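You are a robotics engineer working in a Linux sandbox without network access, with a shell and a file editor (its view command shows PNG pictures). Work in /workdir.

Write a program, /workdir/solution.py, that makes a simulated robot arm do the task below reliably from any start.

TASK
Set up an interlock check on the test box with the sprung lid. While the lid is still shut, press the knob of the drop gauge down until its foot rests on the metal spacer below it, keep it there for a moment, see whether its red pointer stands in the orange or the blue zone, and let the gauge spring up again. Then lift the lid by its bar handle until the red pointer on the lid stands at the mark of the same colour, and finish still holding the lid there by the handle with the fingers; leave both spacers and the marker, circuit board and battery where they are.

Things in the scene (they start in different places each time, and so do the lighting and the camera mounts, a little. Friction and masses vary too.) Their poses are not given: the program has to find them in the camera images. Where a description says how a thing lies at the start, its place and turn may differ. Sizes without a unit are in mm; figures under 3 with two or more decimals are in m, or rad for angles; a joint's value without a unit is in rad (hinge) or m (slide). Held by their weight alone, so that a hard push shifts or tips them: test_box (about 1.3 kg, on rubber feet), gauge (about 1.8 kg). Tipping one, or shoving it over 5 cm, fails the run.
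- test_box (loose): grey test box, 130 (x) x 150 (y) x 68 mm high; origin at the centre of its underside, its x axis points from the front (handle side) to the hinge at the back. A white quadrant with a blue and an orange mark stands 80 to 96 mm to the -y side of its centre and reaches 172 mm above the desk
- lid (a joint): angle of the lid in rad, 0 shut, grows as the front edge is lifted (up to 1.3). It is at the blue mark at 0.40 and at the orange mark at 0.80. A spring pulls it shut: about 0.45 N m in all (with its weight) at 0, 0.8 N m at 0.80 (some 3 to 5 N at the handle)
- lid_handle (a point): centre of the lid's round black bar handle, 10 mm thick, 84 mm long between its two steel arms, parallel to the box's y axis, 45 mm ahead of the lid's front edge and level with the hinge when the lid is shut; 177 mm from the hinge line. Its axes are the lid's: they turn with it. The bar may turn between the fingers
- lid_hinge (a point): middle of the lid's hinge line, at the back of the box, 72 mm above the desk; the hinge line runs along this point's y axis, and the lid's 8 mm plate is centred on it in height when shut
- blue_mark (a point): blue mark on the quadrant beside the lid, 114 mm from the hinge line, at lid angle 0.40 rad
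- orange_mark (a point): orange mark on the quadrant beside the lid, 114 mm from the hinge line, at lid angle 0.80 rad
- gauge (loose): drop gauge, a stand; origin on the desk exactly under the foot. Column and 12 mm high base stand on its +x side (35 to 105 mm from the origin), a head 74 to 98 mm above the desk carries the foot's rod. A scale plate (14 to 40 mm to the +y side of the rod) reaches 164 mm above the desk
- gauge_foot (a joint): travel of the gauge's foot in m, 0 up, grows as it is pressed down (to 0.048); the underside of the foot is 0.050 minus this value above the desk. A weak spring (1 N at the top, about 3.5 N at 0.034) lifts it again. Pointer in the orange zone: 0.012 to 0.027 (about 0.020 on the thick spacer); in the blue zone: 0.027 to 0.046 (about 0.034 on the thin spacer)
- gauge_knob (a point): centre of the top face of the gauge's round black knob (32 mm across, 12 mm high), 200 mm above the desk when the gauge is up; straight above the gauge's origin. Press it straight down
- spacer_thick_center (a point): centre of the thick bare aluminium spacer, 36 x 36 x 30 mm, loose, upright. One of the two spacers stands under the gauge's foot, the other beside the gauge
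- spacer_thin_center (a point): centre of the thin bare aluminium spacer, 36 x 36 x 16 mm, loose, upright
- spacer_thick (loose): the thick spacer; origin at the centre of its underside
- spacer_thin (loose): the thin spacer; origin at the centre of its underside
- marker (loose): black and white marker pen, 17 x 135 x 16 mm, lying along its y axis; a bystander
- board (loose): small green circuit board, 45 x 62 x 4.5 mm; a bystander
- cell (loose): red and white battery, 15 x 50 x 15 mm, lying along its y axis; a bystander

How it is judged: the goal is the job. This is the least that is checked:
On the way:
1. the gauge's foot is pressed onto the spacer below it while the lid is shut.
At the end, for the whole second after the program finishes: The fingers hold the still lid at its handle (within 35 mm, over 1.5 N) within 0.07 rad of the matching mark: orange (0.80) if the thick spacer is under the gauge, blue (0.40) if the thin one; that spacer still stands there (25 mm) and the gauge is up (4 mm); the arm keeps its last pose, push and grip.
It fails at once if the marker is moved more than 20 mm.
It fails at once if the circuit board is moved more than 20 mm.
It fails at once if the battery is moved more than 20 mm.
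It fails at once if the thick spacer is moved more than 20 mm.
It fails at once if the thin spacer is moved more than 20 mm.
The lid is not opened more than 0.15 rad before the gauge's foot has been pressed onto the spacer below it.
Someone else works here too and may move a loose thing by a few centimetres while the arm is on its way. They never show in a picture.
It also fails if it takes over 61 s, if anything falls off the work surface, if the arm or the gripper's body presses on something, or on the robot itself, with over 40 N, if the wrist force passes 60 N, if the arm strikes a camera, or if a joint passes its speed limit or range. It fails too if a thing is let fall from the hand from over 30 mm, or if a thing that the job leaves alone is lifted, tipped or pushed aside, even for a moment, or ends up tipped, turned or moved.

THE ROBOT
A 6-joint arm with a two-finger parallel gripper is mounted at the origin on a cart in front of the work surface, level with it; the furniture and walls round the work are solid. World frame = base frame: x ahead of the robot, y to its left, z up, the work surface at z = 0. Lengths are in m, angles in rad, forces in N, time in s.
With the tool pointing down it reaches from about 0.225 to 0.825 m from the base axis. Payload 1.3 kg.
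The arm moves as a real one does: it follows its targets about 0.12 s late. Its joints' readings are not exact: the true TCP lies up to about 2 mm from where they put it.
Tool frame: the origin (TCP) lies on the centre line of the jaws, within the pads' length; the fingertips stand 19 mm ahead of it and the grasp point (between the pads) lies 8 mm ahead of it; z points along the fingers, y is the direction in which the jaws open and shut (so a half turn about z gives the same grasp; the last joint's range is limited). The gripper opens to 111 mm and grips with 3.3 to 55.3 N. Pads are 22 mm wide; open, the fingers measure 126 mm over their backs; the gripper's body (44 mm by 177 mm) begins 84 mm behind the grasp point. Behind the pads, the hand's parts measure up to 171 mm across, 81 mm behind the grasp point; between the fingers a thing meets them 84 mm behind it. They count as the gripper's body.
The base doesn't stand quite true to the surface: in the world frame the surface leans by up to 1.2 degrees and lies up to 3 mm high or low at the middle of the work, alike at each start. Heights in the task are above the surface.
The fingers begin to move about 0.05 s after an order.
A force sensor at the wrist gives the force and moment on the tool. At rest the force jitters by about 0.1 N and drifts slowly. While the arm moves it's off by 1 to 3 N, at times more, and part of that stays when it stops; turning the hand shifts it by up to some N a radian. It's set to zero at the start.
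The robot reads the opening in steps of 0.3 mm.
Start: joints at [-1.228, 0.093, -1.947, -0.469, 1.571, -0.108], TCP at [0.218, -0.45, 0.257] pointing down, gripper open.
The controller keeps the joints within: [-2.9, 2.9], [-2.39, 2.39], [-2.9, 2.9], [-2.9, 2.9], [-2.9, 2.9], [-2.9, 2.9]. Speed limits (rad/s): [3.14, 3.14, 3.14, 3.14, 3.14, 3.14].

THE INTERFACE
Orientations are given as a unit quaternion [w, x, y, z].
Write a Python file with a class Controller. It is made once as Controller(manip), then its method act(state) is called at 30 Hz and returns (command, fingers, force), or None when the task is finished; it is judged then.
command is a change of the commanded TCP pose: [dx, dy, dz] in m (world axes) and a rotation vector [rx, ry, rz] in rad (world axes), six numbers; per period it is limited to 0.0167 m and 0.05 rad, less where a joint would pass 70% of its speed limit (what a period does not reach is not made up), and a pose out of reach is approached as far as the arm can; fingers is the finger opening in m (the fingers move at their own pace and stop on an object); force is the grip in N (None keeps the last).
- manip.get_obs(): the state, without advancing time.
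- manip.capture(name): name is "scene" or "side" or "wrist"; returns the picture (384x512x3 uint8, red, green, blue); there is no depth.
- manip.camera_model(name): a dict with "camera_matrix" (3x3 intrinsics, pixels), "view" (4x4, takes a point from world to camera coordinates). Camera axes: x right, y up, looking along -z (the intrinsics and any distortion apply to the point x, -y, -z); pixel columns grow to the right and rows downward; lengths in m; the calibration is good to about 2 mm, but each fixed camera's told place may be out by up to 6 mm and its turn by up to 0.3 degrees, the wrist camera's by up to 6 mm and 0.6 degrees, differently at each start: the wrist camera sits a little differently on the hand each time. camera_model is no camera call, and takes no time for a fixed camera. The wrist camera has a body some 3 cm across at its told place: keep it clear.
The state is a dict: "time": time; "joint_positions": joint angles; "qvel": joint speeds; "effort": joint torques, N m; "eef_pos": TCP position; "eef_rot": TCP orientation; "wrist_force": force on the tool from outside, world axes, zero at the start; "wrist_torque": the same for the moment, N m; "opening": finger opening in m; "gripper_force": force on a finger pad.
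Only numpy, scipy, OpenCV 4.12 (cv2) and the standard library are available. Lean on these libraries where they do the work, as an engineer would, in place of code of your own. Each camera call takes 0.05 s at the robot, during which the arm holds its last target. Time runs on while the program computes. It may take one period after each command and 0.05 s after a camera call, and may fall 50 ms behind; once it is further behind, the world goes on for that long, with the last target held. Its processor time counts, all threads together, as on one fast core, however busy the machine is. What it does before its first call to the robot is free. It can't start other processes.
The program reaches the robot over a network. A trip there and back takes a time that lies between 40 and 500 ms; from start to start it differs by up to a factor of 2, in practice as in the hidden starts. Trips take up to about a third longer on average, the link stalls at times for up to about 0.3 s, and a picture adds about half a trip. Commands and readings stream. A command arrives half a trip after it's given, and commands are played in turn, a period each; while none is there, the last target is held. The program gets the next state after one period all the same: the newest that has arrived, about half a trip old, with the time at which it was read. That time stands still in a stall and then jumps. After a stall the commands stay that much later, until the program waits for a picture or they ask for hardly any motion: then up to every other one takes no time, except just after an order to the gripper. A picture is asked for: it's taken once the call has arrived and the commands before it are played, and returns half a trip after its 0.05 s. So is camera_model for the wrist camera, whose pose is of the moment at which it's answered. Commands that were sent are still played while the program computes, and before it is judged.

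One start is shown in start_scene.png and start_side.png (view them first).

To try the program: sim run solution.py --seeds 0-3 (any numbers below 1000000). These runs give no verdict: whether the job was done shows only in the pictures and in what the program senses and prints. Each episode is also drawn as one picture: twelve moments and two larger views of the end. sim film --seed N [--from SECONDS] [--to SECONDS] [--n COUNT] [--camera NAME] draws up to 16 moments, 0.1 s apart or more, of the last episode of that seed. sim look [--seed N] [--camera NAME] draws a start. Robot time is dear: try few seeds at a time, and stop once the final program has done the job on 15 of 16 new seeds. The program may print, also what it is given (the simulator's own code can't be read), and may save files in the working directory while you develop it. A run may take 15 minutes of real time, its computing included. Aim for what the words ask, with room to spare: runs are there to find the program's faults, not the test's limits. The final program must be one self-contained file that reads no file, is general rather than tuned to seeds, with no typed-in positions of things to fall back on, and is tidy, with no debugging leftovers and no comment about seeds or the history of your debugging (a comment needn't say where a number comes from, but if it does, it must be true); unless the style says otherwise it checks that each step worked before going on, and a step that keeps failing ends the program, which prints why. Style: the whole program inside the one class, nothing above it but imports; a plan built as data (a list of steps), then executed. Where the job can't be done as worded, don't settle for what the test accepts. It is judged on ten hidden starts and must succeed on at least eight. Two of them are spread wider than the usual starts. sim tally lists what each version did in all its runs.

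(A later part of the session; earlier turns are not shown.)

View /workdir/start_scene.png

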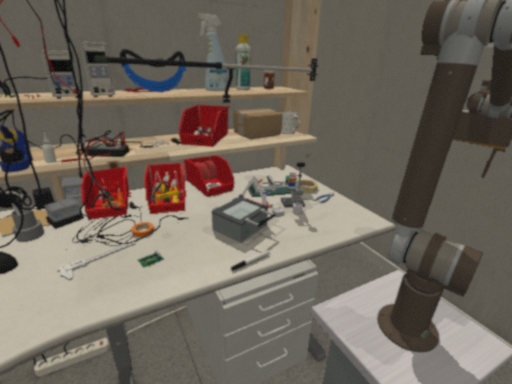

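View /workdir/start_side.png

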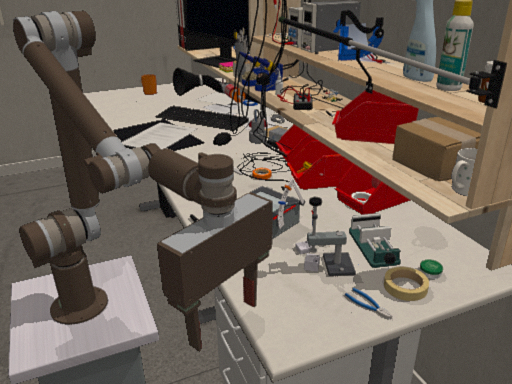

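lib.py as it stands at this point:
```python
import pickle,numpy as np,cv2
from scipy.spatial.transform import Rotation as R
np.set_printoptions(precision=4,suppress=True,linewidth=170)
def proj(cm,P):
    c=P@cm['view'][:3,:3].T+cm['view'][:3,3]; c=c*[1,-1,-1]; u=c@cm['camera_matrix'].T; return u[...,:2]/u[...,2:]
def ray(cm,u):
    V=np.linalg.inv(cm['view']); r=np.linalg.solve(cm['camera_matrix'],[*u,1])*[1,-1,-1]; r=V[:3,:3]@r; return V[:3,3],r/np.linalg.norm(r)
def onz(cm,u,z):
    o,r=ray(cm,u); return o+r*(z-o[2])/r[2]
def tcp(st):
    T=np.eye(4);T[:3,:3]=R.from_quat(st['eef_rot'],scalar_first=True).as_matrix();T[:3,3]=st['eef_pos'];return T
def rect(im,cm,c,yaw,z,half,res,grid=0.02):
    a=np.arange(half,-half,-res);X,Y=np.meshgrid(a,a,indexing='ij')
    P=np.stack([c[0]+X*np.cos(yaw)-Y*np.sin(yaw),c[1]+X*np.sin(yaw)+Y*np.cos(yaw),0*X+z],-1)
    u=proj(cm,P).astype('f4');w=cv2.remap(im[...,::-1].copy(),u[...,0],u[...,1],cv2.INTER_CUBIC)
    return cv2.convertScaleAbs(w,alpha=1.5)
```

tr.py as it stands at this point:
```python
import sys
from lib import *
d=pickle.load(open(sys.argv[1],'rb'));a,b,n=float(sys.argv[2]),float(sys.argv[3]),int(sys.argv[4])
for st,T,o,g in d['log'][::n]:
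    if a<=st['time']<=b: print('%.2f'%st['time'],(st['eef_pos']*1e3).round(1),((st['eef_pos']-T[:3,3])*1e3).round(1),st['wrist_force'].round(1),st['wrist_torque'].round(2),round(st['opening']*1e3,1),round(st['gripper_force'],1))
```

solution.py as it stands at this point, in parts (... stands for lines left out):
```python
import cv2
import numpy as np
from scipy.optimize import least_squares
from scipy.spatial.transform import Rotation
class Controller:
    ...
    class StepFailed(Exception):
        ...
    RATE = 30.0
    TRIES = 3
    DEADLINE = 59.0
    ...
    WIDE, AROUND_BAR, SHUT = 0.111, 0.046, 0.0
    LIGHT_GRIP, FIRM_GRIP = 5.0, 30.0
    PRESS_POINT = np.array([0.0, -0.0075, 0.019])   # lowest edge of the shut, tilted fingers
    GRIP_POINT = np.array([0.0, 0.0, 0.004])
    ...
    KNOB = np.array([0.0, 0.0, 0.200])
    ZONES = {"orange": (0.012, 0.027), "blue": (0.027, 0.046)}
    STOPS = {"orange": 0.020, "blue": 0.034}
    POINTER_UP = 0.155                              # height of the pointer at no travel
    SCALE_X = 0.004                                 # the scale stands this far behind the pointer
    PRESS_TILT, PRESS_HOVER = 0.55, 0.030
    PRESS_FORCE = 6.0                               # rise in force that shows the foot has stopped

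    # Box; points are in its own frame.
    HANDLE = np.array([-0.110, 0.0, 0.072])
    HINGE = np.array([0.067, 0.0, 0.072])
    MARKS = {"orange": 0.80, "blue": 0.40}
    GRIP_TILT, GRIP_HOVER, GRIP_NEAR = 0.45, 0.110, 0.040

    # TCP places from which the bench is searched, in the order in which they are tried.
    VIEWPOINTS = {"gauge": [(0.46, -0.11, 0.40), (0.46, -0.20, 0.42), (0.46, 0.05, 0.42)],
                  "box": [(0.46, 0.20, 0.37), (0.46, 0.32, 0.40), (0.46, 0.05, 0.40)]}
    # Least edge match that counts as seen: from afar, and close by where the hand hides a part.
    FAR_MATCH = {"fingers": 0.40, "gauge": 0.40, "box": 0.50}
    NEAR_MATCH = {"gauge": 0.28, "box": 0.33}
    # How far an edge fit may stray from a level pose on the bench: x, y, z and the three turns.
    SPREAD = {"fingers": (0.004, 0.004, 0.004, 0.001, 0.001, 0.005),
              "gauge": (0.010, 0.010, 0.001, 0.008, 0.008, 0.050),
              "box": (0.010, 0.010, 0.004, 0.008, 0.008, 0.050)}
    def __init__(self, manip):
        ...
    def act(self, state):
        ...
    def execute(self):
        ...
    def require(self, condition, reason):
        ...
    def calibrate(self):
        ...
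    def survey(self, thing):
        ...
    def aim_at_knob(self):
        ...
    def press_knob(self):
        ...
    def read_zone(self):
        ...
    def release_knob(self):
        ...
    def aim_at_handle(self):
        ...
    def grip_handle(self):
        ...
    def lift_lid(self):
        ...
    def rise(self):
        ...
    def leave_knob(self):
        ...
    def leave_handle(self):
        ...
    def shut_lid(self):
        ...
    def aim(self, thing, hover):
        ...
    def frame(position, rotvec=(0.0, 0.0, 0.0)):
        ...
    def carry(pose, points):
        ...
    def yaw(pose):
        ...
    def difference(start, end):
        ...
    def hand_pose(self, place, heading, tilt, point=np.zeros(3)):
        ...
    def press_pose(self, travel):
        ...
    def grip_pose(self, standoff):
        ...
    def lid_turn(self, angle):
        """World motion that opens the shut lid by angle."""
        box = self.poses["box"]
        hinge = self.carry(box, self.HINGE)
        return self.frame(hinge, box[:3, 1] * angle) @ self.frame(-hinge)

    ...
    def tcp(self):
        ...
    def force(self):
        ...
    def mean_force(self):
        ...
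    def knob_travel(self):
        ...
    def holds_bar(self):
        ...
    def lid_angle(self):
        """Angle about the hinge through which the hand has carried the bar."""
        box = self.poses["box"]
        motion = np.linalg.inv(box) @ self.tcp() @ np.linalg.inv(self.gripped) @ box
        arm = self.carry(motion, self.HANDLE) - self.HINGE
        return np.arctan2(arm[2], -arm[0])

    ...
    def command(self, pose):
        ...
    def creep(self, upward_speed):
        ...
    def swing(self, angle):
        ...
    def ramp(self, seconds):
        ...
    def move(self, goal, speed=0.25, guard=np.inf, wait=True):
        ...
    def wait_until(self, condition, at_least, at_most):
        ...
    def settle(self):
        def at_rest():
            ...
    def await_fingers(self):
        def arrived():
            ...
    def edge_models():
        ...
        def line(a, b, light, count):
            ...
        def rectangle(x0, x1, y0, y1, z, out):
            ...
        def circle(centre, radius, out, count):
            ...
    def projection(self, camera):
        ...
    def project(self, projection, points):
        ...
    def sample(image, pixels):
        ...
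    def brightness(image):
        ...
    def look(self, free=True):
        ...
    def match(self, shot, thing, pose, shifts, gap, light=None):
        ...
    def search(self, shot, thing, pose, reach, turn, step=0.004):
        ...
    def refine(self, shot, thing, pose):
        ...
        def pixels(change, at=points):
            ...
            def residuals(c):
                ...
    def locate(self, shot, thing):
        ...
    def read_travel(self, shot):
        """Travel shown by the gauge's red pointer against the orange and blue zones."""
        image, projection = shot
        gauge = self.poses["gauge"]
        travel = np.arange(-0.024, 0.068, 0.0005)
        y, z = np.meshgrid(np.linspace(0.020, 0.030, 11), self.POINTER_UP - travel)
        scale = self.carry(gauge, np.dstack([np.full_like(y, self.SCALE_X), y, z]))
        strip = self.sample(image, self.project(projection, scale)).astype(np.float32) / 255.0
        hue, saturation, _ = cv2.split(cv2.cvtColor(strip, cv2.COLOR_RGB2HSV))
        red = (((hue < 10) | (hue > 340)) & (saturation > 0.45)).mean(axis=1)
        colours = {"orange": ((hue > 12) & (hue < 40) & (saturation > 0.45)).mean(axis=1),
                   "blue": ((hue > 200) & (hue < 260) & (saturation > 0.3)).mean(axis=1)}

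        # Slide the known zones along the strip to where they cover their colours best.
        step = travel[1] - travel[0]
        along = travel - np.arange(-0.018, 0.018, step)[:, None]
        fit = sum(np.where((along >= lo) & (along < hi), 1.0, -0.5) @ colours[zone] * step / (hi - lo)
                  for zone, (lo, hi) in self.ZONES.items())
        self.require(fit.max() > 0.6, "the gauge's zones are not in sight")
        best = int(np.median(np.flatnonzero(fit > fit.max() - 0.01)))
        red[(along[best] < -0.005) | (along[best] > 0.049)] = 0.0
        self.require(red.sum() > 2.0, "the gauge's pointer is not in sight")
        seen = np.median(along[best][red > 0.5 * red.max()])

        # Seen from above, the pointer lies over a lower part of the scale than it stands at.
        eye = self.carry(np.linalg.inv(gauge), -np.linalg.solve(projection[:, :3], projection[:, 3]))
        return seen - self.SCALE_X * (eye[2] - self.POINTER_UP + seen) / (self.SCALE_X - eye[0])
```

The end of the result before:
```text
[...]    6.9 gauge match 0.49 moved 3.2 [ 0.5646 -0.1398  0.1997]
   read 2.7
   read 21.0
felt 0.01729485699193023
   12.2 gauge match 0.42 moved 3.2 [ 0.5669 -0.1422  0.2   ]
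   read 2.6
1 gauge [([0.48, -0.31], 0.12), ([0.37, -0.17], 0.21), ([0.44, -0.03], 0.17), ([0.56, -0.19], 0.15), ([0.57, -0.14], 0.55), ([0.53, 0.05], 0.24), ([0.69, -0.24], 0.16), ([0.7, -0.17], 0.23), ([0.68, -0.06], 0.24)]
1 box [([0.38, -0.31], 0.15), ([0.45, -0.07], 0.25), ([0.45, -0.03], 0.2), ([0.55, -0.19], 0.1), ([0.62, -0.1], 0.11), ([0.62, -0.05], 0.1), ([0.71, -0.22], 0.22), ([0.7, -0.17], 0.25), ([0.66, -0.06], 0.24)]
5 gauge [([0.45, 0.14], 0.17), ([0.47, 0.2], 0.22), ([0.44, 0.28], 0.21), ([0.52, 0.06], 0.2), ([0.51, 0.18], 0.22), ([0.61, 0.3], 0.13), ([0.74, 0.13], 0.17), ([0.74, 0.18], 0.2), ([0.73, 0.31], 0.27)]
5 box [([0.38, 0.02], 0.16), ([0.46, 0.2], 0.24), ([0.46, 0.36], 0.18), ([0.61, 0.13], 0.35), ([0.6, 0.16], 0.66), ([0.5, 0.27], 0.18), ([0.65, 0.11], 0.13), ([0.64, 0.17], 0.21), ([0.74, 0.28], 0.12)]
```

```bash
cd /workdir; sim run dev.py --seeds 2-7 | tee run3.txt
```

```text
seed 2: ran (33.72 s, 0.73 s of it while the program computed)
  peaks (forces smoothed over 0.04 s; joint_speed as a share of its limit): {'wrist_N': 10.46, 'joint_speed': 0.52}; upsets: ['test_box was moved 19 mm at 23.4 s']
  printed:
       search fingers 0.98
       search gauge 0.57
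    gauge found at [ 0.543 -0.166], turned -0.33 rad
       7.7 gauge match 0.45 moved 1.7 [ 0.542  -0.1654  0.2   ]
       read 33.4
    pointer at 33.4 mm (blue), arm at 31.5 mm
       17.2 gauge match 0.42 moved 0.7 [ 0.5427 -0.1654  0.1999]
       read 2.6
       search box 0.8
    box found at [0.597 0.229], turned -0.35 rad
       22.2 box match 0.79 moved 5.9 [0.4906 0.2702 0.0687]
       23.0 box match 0.78 moved 0.2 [0.4905 0.2701 0.0685]
       24.1 box match 0.71 moved 17.5 [0.5051 0.2618 0.0733]
       25.0 box match 0.69 moved 1.4 [0.5056 0.2619 0.072 ]
       27.7 box match 0.55 moved 2.4 [0.5063 0.2609 0.0699]
    lid at 0.396 rad
    done: holding the lid at the blue mark
    log /workdir/data/r_66e889.pkl
seed 3: ran (34.96 s, 0.7 s of it while the program computed)
  peaks (forces smoothed over 0.04 s; joint_speed as a share of its limit): {'wrist_N': 12.96, 'joint_speed': 0.55}; upsets: ['test_box was moved 25 mm at 22.4 s']
  printed:
       search fingers 0.79
       search gauge 0.53
    gauge found at [ 0.498 -0.223], turned -0.15 rad
       8.2 gauge match 0.47 moved 3.6 [ 0.501  -0.2238  0.2001]
       read 33.1
    pointer at 33.1 mm (blue), arm at 31.4 mm
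       17.8 gauge match 0.50 moved 3.7 [ 0.4992 -0.2205  0.2001]
       read 1.0
       search box 0.63
    box found at [0.632 0.116], turned 0.18 rad
       23.4 box match 0.73 moved 21.3 [0.5144 0.1148 0.0689]
       24.7 box match 0.74 moved 0.7 [0.5146 0.1143 0.0692]
       25.9 box match 0.65 moved 1.1 [0.5148 0.1153 0.0693]
       28.6 box match 0.55 moved 2.8 [0.5137 0.1144 0.0716]
    lid at 0.396 rad
    done: holding the lid at the blue mark
    log /workdir/data/r_82eee6.pkl
seed 4: ran (31.1 s, 0.62 s of it while the program computed)
  peaks (forces smoothed over 0.04 s; joint_speed as a share of its limit): {'wrist_N': 11.64, 'joint_speed': 0.52}
  printed:
       search fingers 1.0
       search gauge 0.54
    gauge found at [ 0.469 -0.234], turned -0.63 rad
       7.8 gauge match 0.42 moved 2.9 [ 0.4705 -0.2365  0.2001]
       read 22.0
    pointer at 22.0 mm (orange), arm at 17.6 mm
       14.6 gauge match 0.46 moved 3.2 [ 0.471  -0.2334  0.2001]
       read 1.9
       search box 0.67
    box found at [0.631 0.145], turned -0.25 rad
       20.1 box match 0.68 moved 3.0 [0.5248 0.1725 0.069 ]
       21.3 box match 0.64 moved 1.3 [0.5259 0.1719 0.0694]
       23.9 box match 0.52 moved 2.3 [0.5247 0.1721 0.0713]
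    lid at 0.796 rad
    done: holding the lid at the orange mark
    log /workdir/data/r_7bc347.pkl
seed 5: ran (33.29 s, 0.53 s of it while the program computed)
  peaks (forces smoothed over 0.04 s; joint_speed as a share of its limit): {'wrist_N': 10.27, 'joint_speed': 0.6}
  printed:
       search fingers 1.0
       search gauge 0.78
    gauge found at [ 0.422 -0.098], turned -0.36 rad
       7.8 gauge match 0.47 moved 3.6 [ 0.4194 -0.0957  0.1996]
       read 33.2
    pointer at 33.2 mm (blue), arm at 33.4 mm
       17.5 gauge match 0.43 moved 4.4 [ 0.4221 -0.0992  0.1998]
       read 2.2
       search box 0.71
    box found at [0.547 0.297], turned -0.07 rad
       23.0 box match 0.65 moved 6.0 [0.4348 0.3056 0.0664]
       23.8 box match 0.64 moved 0.3 [0.435  0.3054 0.0666]
       24.9 box match 0.54 moved 3.5 [0.4338 0.305  0.0699]
       27.3 box match 0.47 moved 1.6 [0.434  0.3048 0.0683]
    lid at 0.395 rad
    done: holding the lid at the blue mark
    log /workdir/data/r_bb95d0.pkl
seed 6: ran (32.98 s, 0.67 s of it while the program computed)
  peaks (forces smoothed over 0.04 s; joint_speed as a share of its limit): {'wrist_N': 11.68, 'joint_speed': 0.52}
  printed:
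       search fingers 0.7
       search gauge 0.68
    gauge found at [ 0.547 -0.039], turned -0.15 rad
       7.8 gauge match 0.47 moved 3.2 [ 0.5458 -0.036   0.1996]
       read 33.1
    pointer at 33.1 mm (blue), arm at 32.8 mm
       17.6 gauge match 0.48 moved 3.4 [ 0.5487 -0.0377  0.1999]
       read 2.1
       search box 0.74
    box found at [0.551 0.255], turned -0.01 rad
       22.6 box match 0.58 moved 7.2 [0.4388 0.2601 0.0667]
       23.5 box match 0.58 moved 0.2 [0.4388 0.26   0.0666]
       24.6 box match 0.49 moved 2.8 [0.4382 0.2597 0.0693]
       27.1 box match 0.45 moved 1.1 [0.4382 0.26   0.0683]
    lid at 0.395 rad
    done: holding the lid at the blue mark
    log /workdir/data/r_ca5e87.pkl
seed 7: ran (32.22 s, 0.47 s of it while the program computed)
  peaks (forces smoothed over 0.04 s; joint_speed as a share of its limit): {'wrist_N': 10.24, 'joint_speed': 0.45}
  printed:
       search fingers 0.95
       search gauge 0.52
    gauge found at [ 0.555 -0.204], turned -0.10 rad
       7.7 gauge match 0.44 moved 3.6 [ 0.554  -0.2007  0.1999]
       read 21.2
    pointer at 21.2 mm (orange), arm at 16.8 mm
       14.8 gauge match 0.47 moved 2.8 [ 0.5568 -0.2007  0.1998]
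       read 3.1
       search box 0.78
    box found at [0.587 0.275], turned -0.49 rad
       20.3 box match 0.69 moved 5.7 [0.4882 0.3293 0.0674]
       21.1 box match 0.68 moved 0.3 [0.488  0.3292 0.0671]
       22.4 box match 0.55 moved 2.4 [0.4872 0.329  0.0693]
       24.9 box match 0.52 moved 1.2 [0.4876 0.329  0.0682]
    lid at 0.801 rad
    done: holding the lid at the orange mark
    log /workdir/data/r_4683d9.pkl
seed 2 drawn, picture: /workdir/pics/film_12_2.png
seed 3 drawn, picture: /workdir/pics/film_12_3.png
seed 4 drawn, picture: /workdir/pics/film_12_4.png
seed 5 drawn, picture: /workdir/pics/film_12_5.png
seed 6 drawn, picture: /workdir/pics/film_12_6.png
seed 7 drawn, picture: /workdir/pics/film_12_7.png
6 run
```

```bash
cd /workdir; cat > sumry.py <<'E'
import sys,re
from lib import *
from solution import Controller
c=Controller(None);rows=[]
txt=open(sys.argv[1]).read()
for seed,f in zip(re.findall(r'seed (\d+): ',txt),re.findall(r'log (\S+)',txt)):
    d=pickle.load(open(f,'rb'));L=d['log']
    q=np.array([l[0]['joint_positions'] for l in L]);print(seed,'qmin',q.min(0).round(2),'qmax',q.max(0).round(2),'end',L[-1][0]['opening'],round(L[-1][0]['gripper_force'],1))
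    pr=[s for s in d['shots'] if s[1]['opening']<.002 and s[1]['gripper_force']>2][-1]
    cr=lambda im,u,w,h:cv2.resize(cv2.getRectSubPix(im[...,::-1].copy(),(w,h),tuple(map(float,u))),(320,280),interpolation=cv2.INTER_CUBIC)
    e=d['end']['side'];s=d['end']['scene']
    t=[cr(pr[0][0],(200,200),190,166),cr(e[0],proj(e[1],c.carry(d['poses']['box'],np.array([-.02,-.08,.11]))),96,84),cr(s[0],proj(s[1],c.carry(d['poses']['gauge'],np.array([0,.02,.09]))),72,63)]
    cv2.putText(t[0],seed+' '+d['zone'],(5,20),0,.6,(0,255,0),2);rows.append(np.hstack(t))
if len(rows)%2: rows.append(rows[0]*0)
cv2.imwrite('m.png',np.vstack([np.hstack(rows[i:i+2]) for i in range(0,len(rows),2)]))
E
python3 sumry.py run3.txt; sim film --seed 5 --from 9 --to 33 --n 12 --camera side
```

View /workdir/m.png

```text
2 qmin [-1.23 -0.21 -2.26 -1.67  1.21 -1.97] qmax [ 0.61  0.66 -1.85 -0.34  1.7  -0.11] end 0.0093 30.0
3 qmin [-1.23 -0.21 -2.47 -1.92  1.48 -2.  ] qmax [ 0.34  0.68 -1.85 -0.34  1.82 -0.11] end 0.0093 30.0
4 qmin [-1.23 -0.21 -2.36 -1.74  1.32 -1.97] qmax [ 0.37  0.68 -1.45 -0.04  1.7  -0.11] end 0.0093 30.0
5 qmin [-1.23 -0.26 -2.65 -1.9   1.26 -1.97] qmax [ 0.7   0.65 -1.85 -0.34  1.7  -0.11] end 0.0093 30.0
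6 qmin [-1.23 -0.21 -2.45 -1.87  1.33 -1.97] qmax [ 0.58  0.66 -1.85 -0.34  1.7  -0.11] end 0.0093 30.0
7 qmin [-1.23 -0.21 -2.17 -1.53  1.15 -1.97] qmax [ 0.73  0.66 -1.51 -0.19  1.83 -0.11] end 0.0093 30.0
picture: /workdir/pics/part_0_5.png
```

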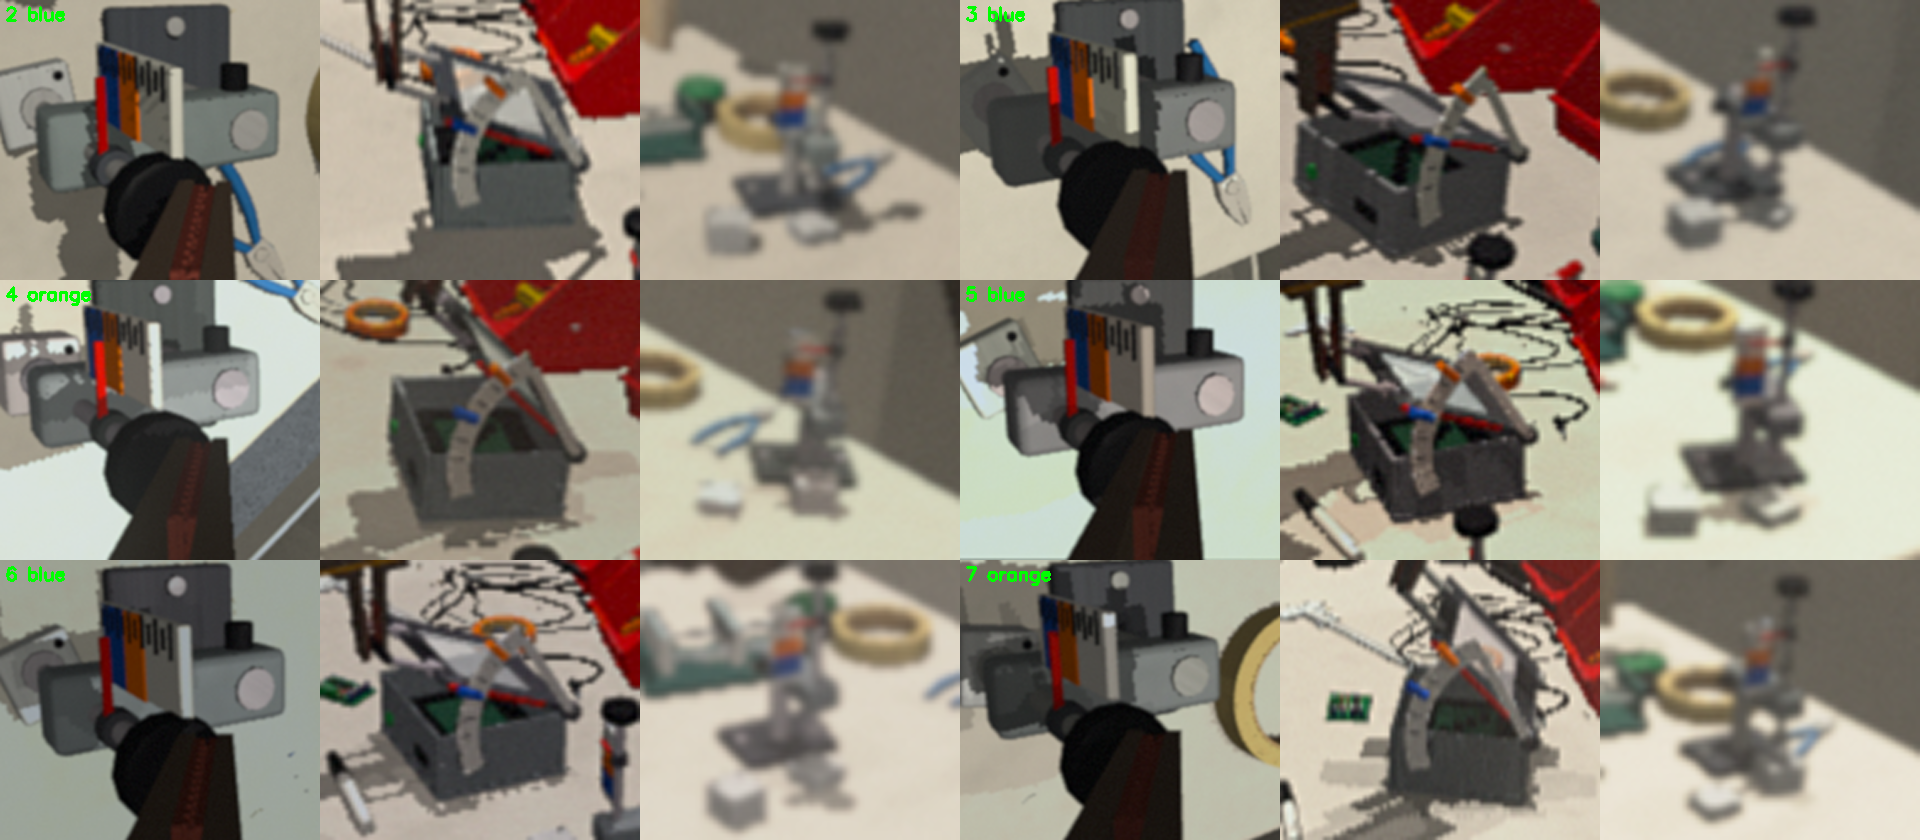

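```bash
cd /workdir; python3 tr.py data/r_66e889.pkl 23.1 23.8 4; echo; python3 tr.py data/r_82eee6.pkl 22.1 22.8 4
sed -i 's/(along\[best\] > 0.049)/(along[best] > 0.055)/' solution.py
cat > fault.py <<'E'

_B2 = Controller
class Controller(_B2):
    n=0;k=0
    def press_knob(s):
        s.n+=1
        if s.n==1:
            s.poses['gauge']=s.frame([-.02,-.03,0])@s.poses['gauge']
            yield from s.move(s.press_pose(-.03))
        yield from super().press_knob()
    def lift_lid(s):
        yield from super().lift_lid()
        s.k+=1
        s.require(s.k>1,'injected')
E
cat solution.py wrap.py fault.py > devf.py; sim run devf.py --seeds 4 | grep -v search
```

View /workdir/pics/part_0_5.png

```text
23.18 [444.7 287.8 170.7] [-10.9   5.   25.1] [-0.6  1.   0.2] [0.11 0.21 0.  ] 45.9 0.0
23.32 [448.8 288.4 156.8] [-17.1   9.4  34. ] [-1.1  1.3 -0.4] [0.11 0.25 0.  ] 45.9 0.0
23.46 [457.2 285.9 135.7] [-14.9   9.2  26.9] [-0.5  1.5  0. ] [0.12 0.22 0.02] 45.9 0.0
23.59 [465.7 278.7 114.2] [-6.8  2.1  6.1] [ 0.4  0.8 -1. ] [ 0.11  0.24 -0.  ] 45.9 0.0
23.73 [468.2 277.1 106.1] [-4.3  0.6 -2.1] [-0.9  1.  -0.8] [0.12 0.25 0.  ] 45.9 0.0

22.19 [465.  181.3 335.2] [-4.2 47.1 77.8] [-0.7 -0.3 -0.4] [ 0.01  0.16 -0.  ] 62.3 0.0
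22.32 [468.6 160.4 298. ] [-3.4 47.7 78.5] [-1.9  0.4 -0.4] [ 0.02  0.22 -0.  ] 47.4 0.0
22.45 [472. 139. 260.] [-2.1 43.1 69.9] [-1.3 -0.9 -0.2] [-0.    0.24 -0.01] 46.2 0.0
22.59 [475.6 114.8 219.9] [ 0.3 27.2 44.5] [-0.5 -0.9 -0.6] [-0.01  0.27  0.01] 45.9 0.0
22.72 [477.9  94.6 192.6] [ 2.7  7.4 18. ] [-0.4 -0.9 -0.9] [0.01 0.28 0.  ] 45.9 0.0
seed 4: ran (59.9 s, 0.62 s of it while the program computed)
  peaks (forces smoothed over 0.04 s; joint_speed as a share of its limit): {'wrist_N': 11.21, 'joint_speed': 0.52}
  printed:
    gauge found at [ 0.469 -0.234], turned -0.63 rad
       7.8 gauge match 0.42 moved 2.9 [ 0.4705 -0.2365  0.2001]
    16.7 s: 'press knob' failed: the foot met no spacer
       19.8 gauge match 0.50 moved 37.9 [ 0.4699 -0.2339  0.1997]
       21.2 gauge match 0.43 moved 2.4 [ 0.471  -0.2361  0.2002]
       read 22.0
    pointer at 22.0 mm (orange), arm at 17.7 mm
       28.1 gauge match 0.42 moved 1.7 [ 0.4713 -0.2377  0.2   ]
       read 2.4
    box found at [0.632 0.145], turned -0.24 rad
       33.6 box match 0.68 moved 3.3 [0.5249 0.1724 0.0689]
       34.8 box match 0.63 moved 1.3 [0.526  0.1717 0.0691]
       37.7 box match 0.53 moved 2.6 [0.5247 0.1721 0.0714]
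    lid at 0.797 rad
    43.3 s: 'lift lid' failed: injected
       48.7 box match 0.71 moved 4.2 [0.5251 0.1758 0.0694]
       49.9 box match 0.60 moved 1.1 [0.5255 0.1753 0.0685]
       52.6 box match 0.53 moved 3.0 [0.5243 0.1756 0.0713]
    lid at 0.796 rad
    done: holding the lid at the orange mark
    log /workdir/data/r_a5bca6.pkl
seed 4 drawn, picture: /workdir/pics/film_13_4.png
1 run
```

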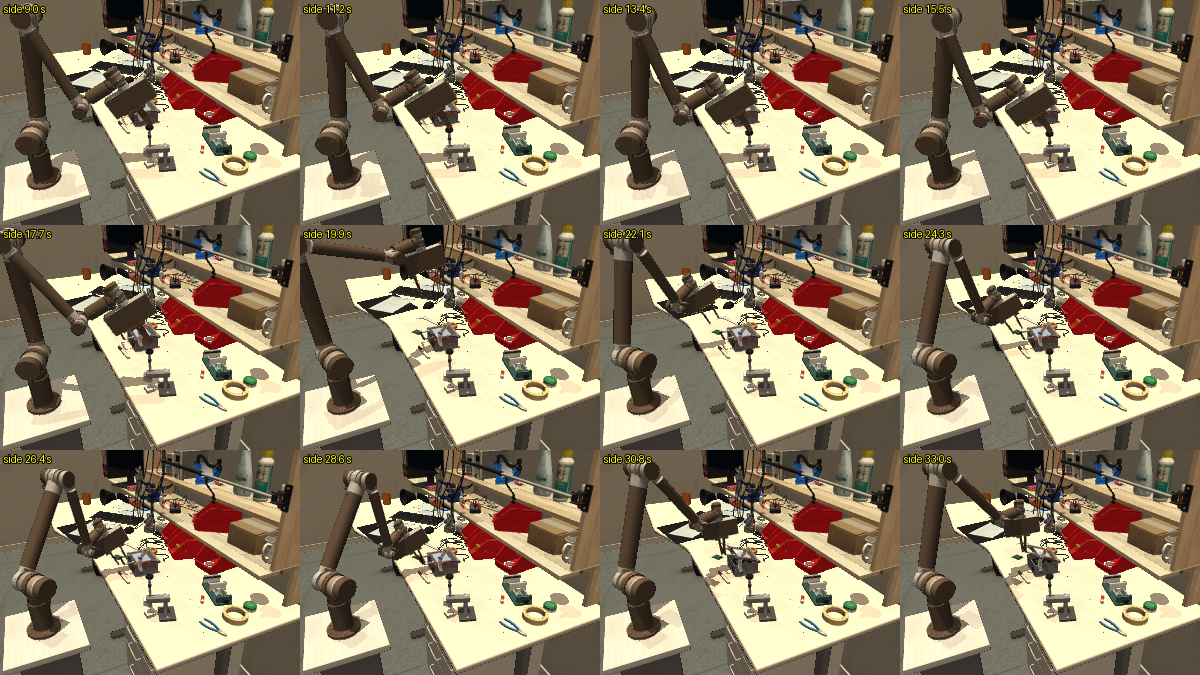

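```bash
cd /workdir; sim film --seed 7 --from 25 --to 32 --n 2 --camera side; sim film --seed 4 --from 38 --to 43 --n 2 --camera side; ls -t pics | head -3; python3 -c "
import cv2,glob
for f in glob.glob('pics/part*'): print(f,cv2.imread(f).shape)"
```

```text
picture: /workdir/pics/part_1_7.png
picture: /workdir/pics/part_2_4.png
part_2_4.png
part_1_7.png
film_13_4.png
pics/part_1_7.png (450, 1200, 3)
pics/part_0_5.png (675, 1200, 3)
pics/part_2_4.png (450, 1200, 3)
```

```bash
cd /workdir; python3 - <<'E'
from lib import *
rows=[]
for f,l in (('pics/part_1_7.png','4683d9'),('pics/part_2_4.png','7bc347')):
    im=cv2.imread(f);d=pickle.load(open('data/r_%s.pkl'%l,'rb'));T=d['poses']['box'];u=proj(d['end']['side'][1],T[:3,3]+[0,0,.05])*600/512
    a,b=[cv2.resize(cv2.getRectSubPix(x.copy(),(100,90),tuple(np.round(u)+.5)),None,fx=6,fy=6,interpolation=cv2.INTER_NEAREST) for x in (im[:,:600],im[:,600:])]
    rows.append(np.hstack([a,b,cv2.absdiff(a,b)*2]))
cv2.imwrite('m.png',np.vstack(rows))
E
```

View /workdir/m.png

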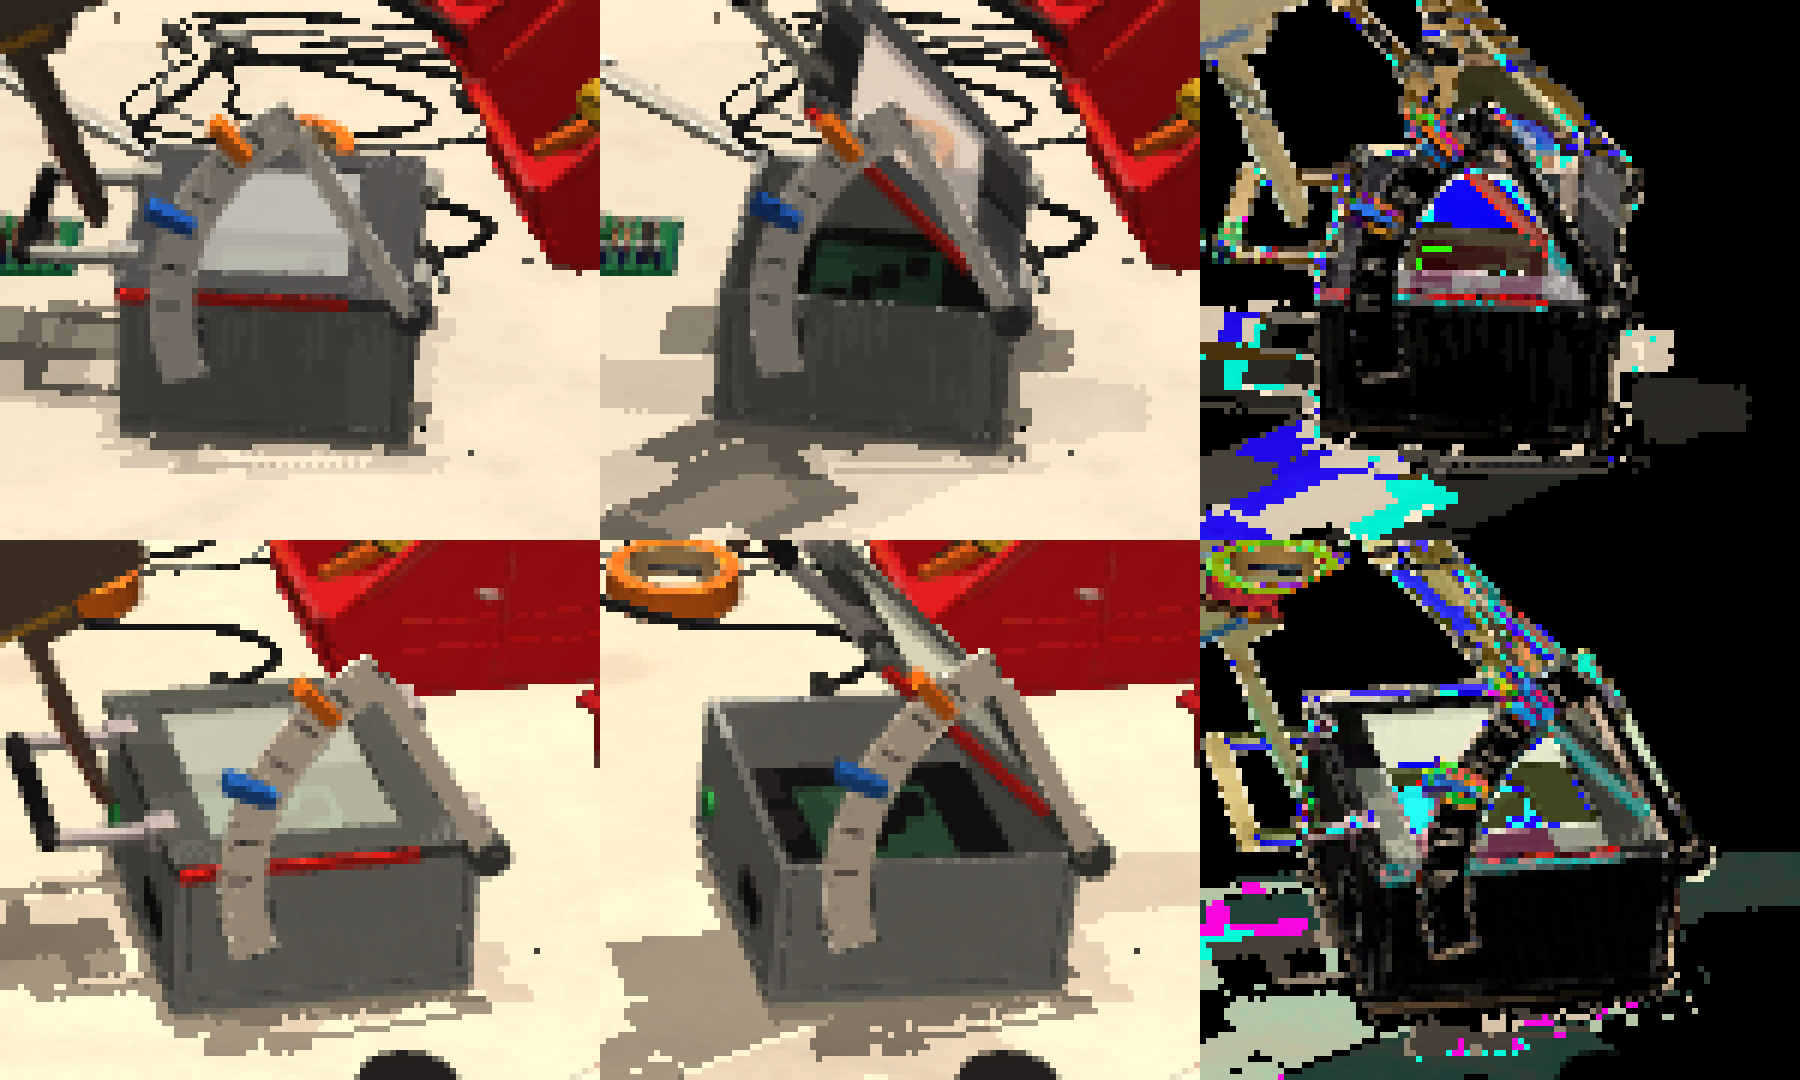

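```bash
cd /workdir; python3 - <<'E'
s=open('solution.py').read()
def rep(a,b):
    global s
    assert s.count(a)==1,a
    s=s.replace(a,b)
rep('''0.45, 0.110, 0.040
''','''0.45, 0.110, 0.040
    # The spring of the open lid rocks the box back unless the handle is also drawn forward a little.
    DRAW = 0.011                                    # per square radian of lid angle
''')
rep('''"""World motion that opens the shut lid by angle."""''','''"""World motion that opens the shut lid by angle and draws it forward."""''')
rep('''        return self.frame(hinge, box[:3, 1] * angle) @ self.frame(-hinge)''','''        draw = -box[:3, 0] * self.DRAW * angle ** 2
        return self.frame(hinge + draw, box[:3, 1] * angle) @ self.frame(-hinge)''')
rep('''"""Angle about the hinge through which the hand has carried the bar."""''','''"""Lid angle from the height to which the hand has carried the bar."""''')
rep('''        arm = self.carry(motion, self.HANDLE) - self.HINGE
        return np.arctan2(arm[2], -arm[0])''','''        height = (self.carry(motion, self.HANDLE) - self.HINGE)[2]
        return np.arcsin(np.clip(height / np.linalg.norm(self.HANDLE - self.HINGE), -1.0, 1.0))''')
rep("5.0, 30.0","5.0, 40.0")
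open('solution.py','w').write(s)
E
cat solution.py wrap.py > dev.py; sim run dev.py --seeds 4,7 | tee run4.txt | grep -v search
cat > tip.py <<'E'
import sys,re,subprocess
from lib import *
txt=open(sys.argv[1]).read();rows=[]
for seed,f in zip(re.findall(r'seed (\d+): ',txt),re.findall(r'log (\S+)',txt)):
    d=pickle.load(open(f,'rb'));t0=d['shots'][-2][1]['time'];t1=d['shots'][-1][1]['time']+.9
    o=subprocess.run(f'sim film --seed {seed} --from {t0:.1f} --to {t1:.1f} --n 2 --camera side',shell=True,capture_output=True,text=True).stdout
    im=cv2.imread(o.split()[-1]);T=d['poses']['box'];u=proj(d['end']['side'][1],T[:3,3]+[0,0,.05])*600/512
    a,b=[cv2.resize(cv2.getRectSubPix(x.copy(),(100,90),tuple(np.round(u)+.5)),None,fx=6,fy=6,interpolation=cv2.INTER_NEAREST) for x in (im[:,:600],im[:,600:])]
    rows.append(np.hstack([a,b,cv2.addWeighted(a,.5,b,.5,0)]))
    F0=d['shots'][-2][1]['wrist_force'];print(seed,[((l[0]['wrist_force']-F0)@T[:3,:3]).round(1).tolist() for l in d['log'][-130::12]])
cv2.imwrite('m.png',np.vstack(rows))
E
python3 tip.py run4.txt
```

View /workdir/m.png

```text
seed 4: ran (30.91 s, 0.56 s of it while the program computed)
  peaks (forces smoothed over 0.04 s; joint_speed as a share of its limit): {'wrist_N': 11.8, 'joint_speed': 0.52}
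  printed:
    gauge found at [ 0.469 -0.234], turned -0.63 rad
       7.7 gauge match 0.42 moved 1.2 [ 0.4702 -0.2345  0.1994]
       read 21.6
    pointer at 21.6 mm (orange), arm at 16.9 mm
       14.4 gauge match 0.43 moved 2.8 [ 0.4713 -0.2369  0.2   ]
       read 2.8
    box found at [0.632 0.146], turned -0.24 rad
       19.8 box match 0.69 moved 3.1 [0.5251 0.1721 0.0689]
       21.0 box match 0.64 moved 1.0 [0.526  0.1718 0.0693]
       23.6 box match 0.51 moved 2.7 [0.5246 0.1722 0.0716]
    lid at 0.800 rad
    done: holding the lid at the orange mark
    log /workdir/data/r_2edf3e.pkl
seed 7: ran (32.38 s, 0.54 s of it while the program computed)
  peaks (forces smoothed over 0.04 s; joint_speed as a share of its limit): {'wrist_N': 10.37, 'joint_speed': 0.45}
  printed:
    gauge found at [ 0.555 -0.204], turned -0.10 rad
       7.7 gauge match 0.44 moved 3.7 [ 0.5541 -0.2006  0.1998]
       read 21.2
    pointer at 21.2 mm (orange), arm at 16.8 mm
       14.9 gauge match 0.45 moved 2.9 [ 0.557  -0.201   0.1999]
       read 2.3
    box found at [0.587 0.275], turned -0.49 rad
       20.4 box match 0.70 moved 5.7 [0.4882 0.3294 0.0674]
       21.2 box match 0.68 moved 0.4 [0.488  0.3293 0.0671]
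       22.5 box match 0.54 moved 2.3 [0.4872 0.329  0.0692]
       25.1 box match 0.52 moved 1.0 [0.4876 0.329  0.0682]
    lid at 0.799 rad
    done: holding the lid at the orange mark
    log /workdir/data/r_191b0a.pkl
seed 4 drawn, picture: /workdir/pics/film_15_4.png
seed 7 drawn, picture: /workdir/pics/film_15_7.png
2 run
4 [[-0.6, 0.2, -0.3], [0.3, 0.1, -0.8], [5.4, 0.7, -3.2], [4.2, 0.3, -3.5], [3.8, 1.0, -4.6], [4.4, 1.1, -5.2], [3.1, 2.0, -5.7], [3.1, 1.0, -7.4], [3.0, 0.9, -8.8], [3.1, 0.4, -9.2], [1.5, -0.9, -8.7]]
7 [[-0.4, -0.2, 0.1], [-0.3, 0.0, 0.1], [-1.3, -1.3, 3.4], [1.2, 1.6, -3.0], [1.4, 1.4, -2.9], [0.8, 2.2, -3.4], [0.3, 1.3, -3.9], [0.5, 1.8, -3.4], [1.5, 1.8, -5.6], [1.6, -0.0, -6.9], [1.5, -0.7, -6.3]]
```

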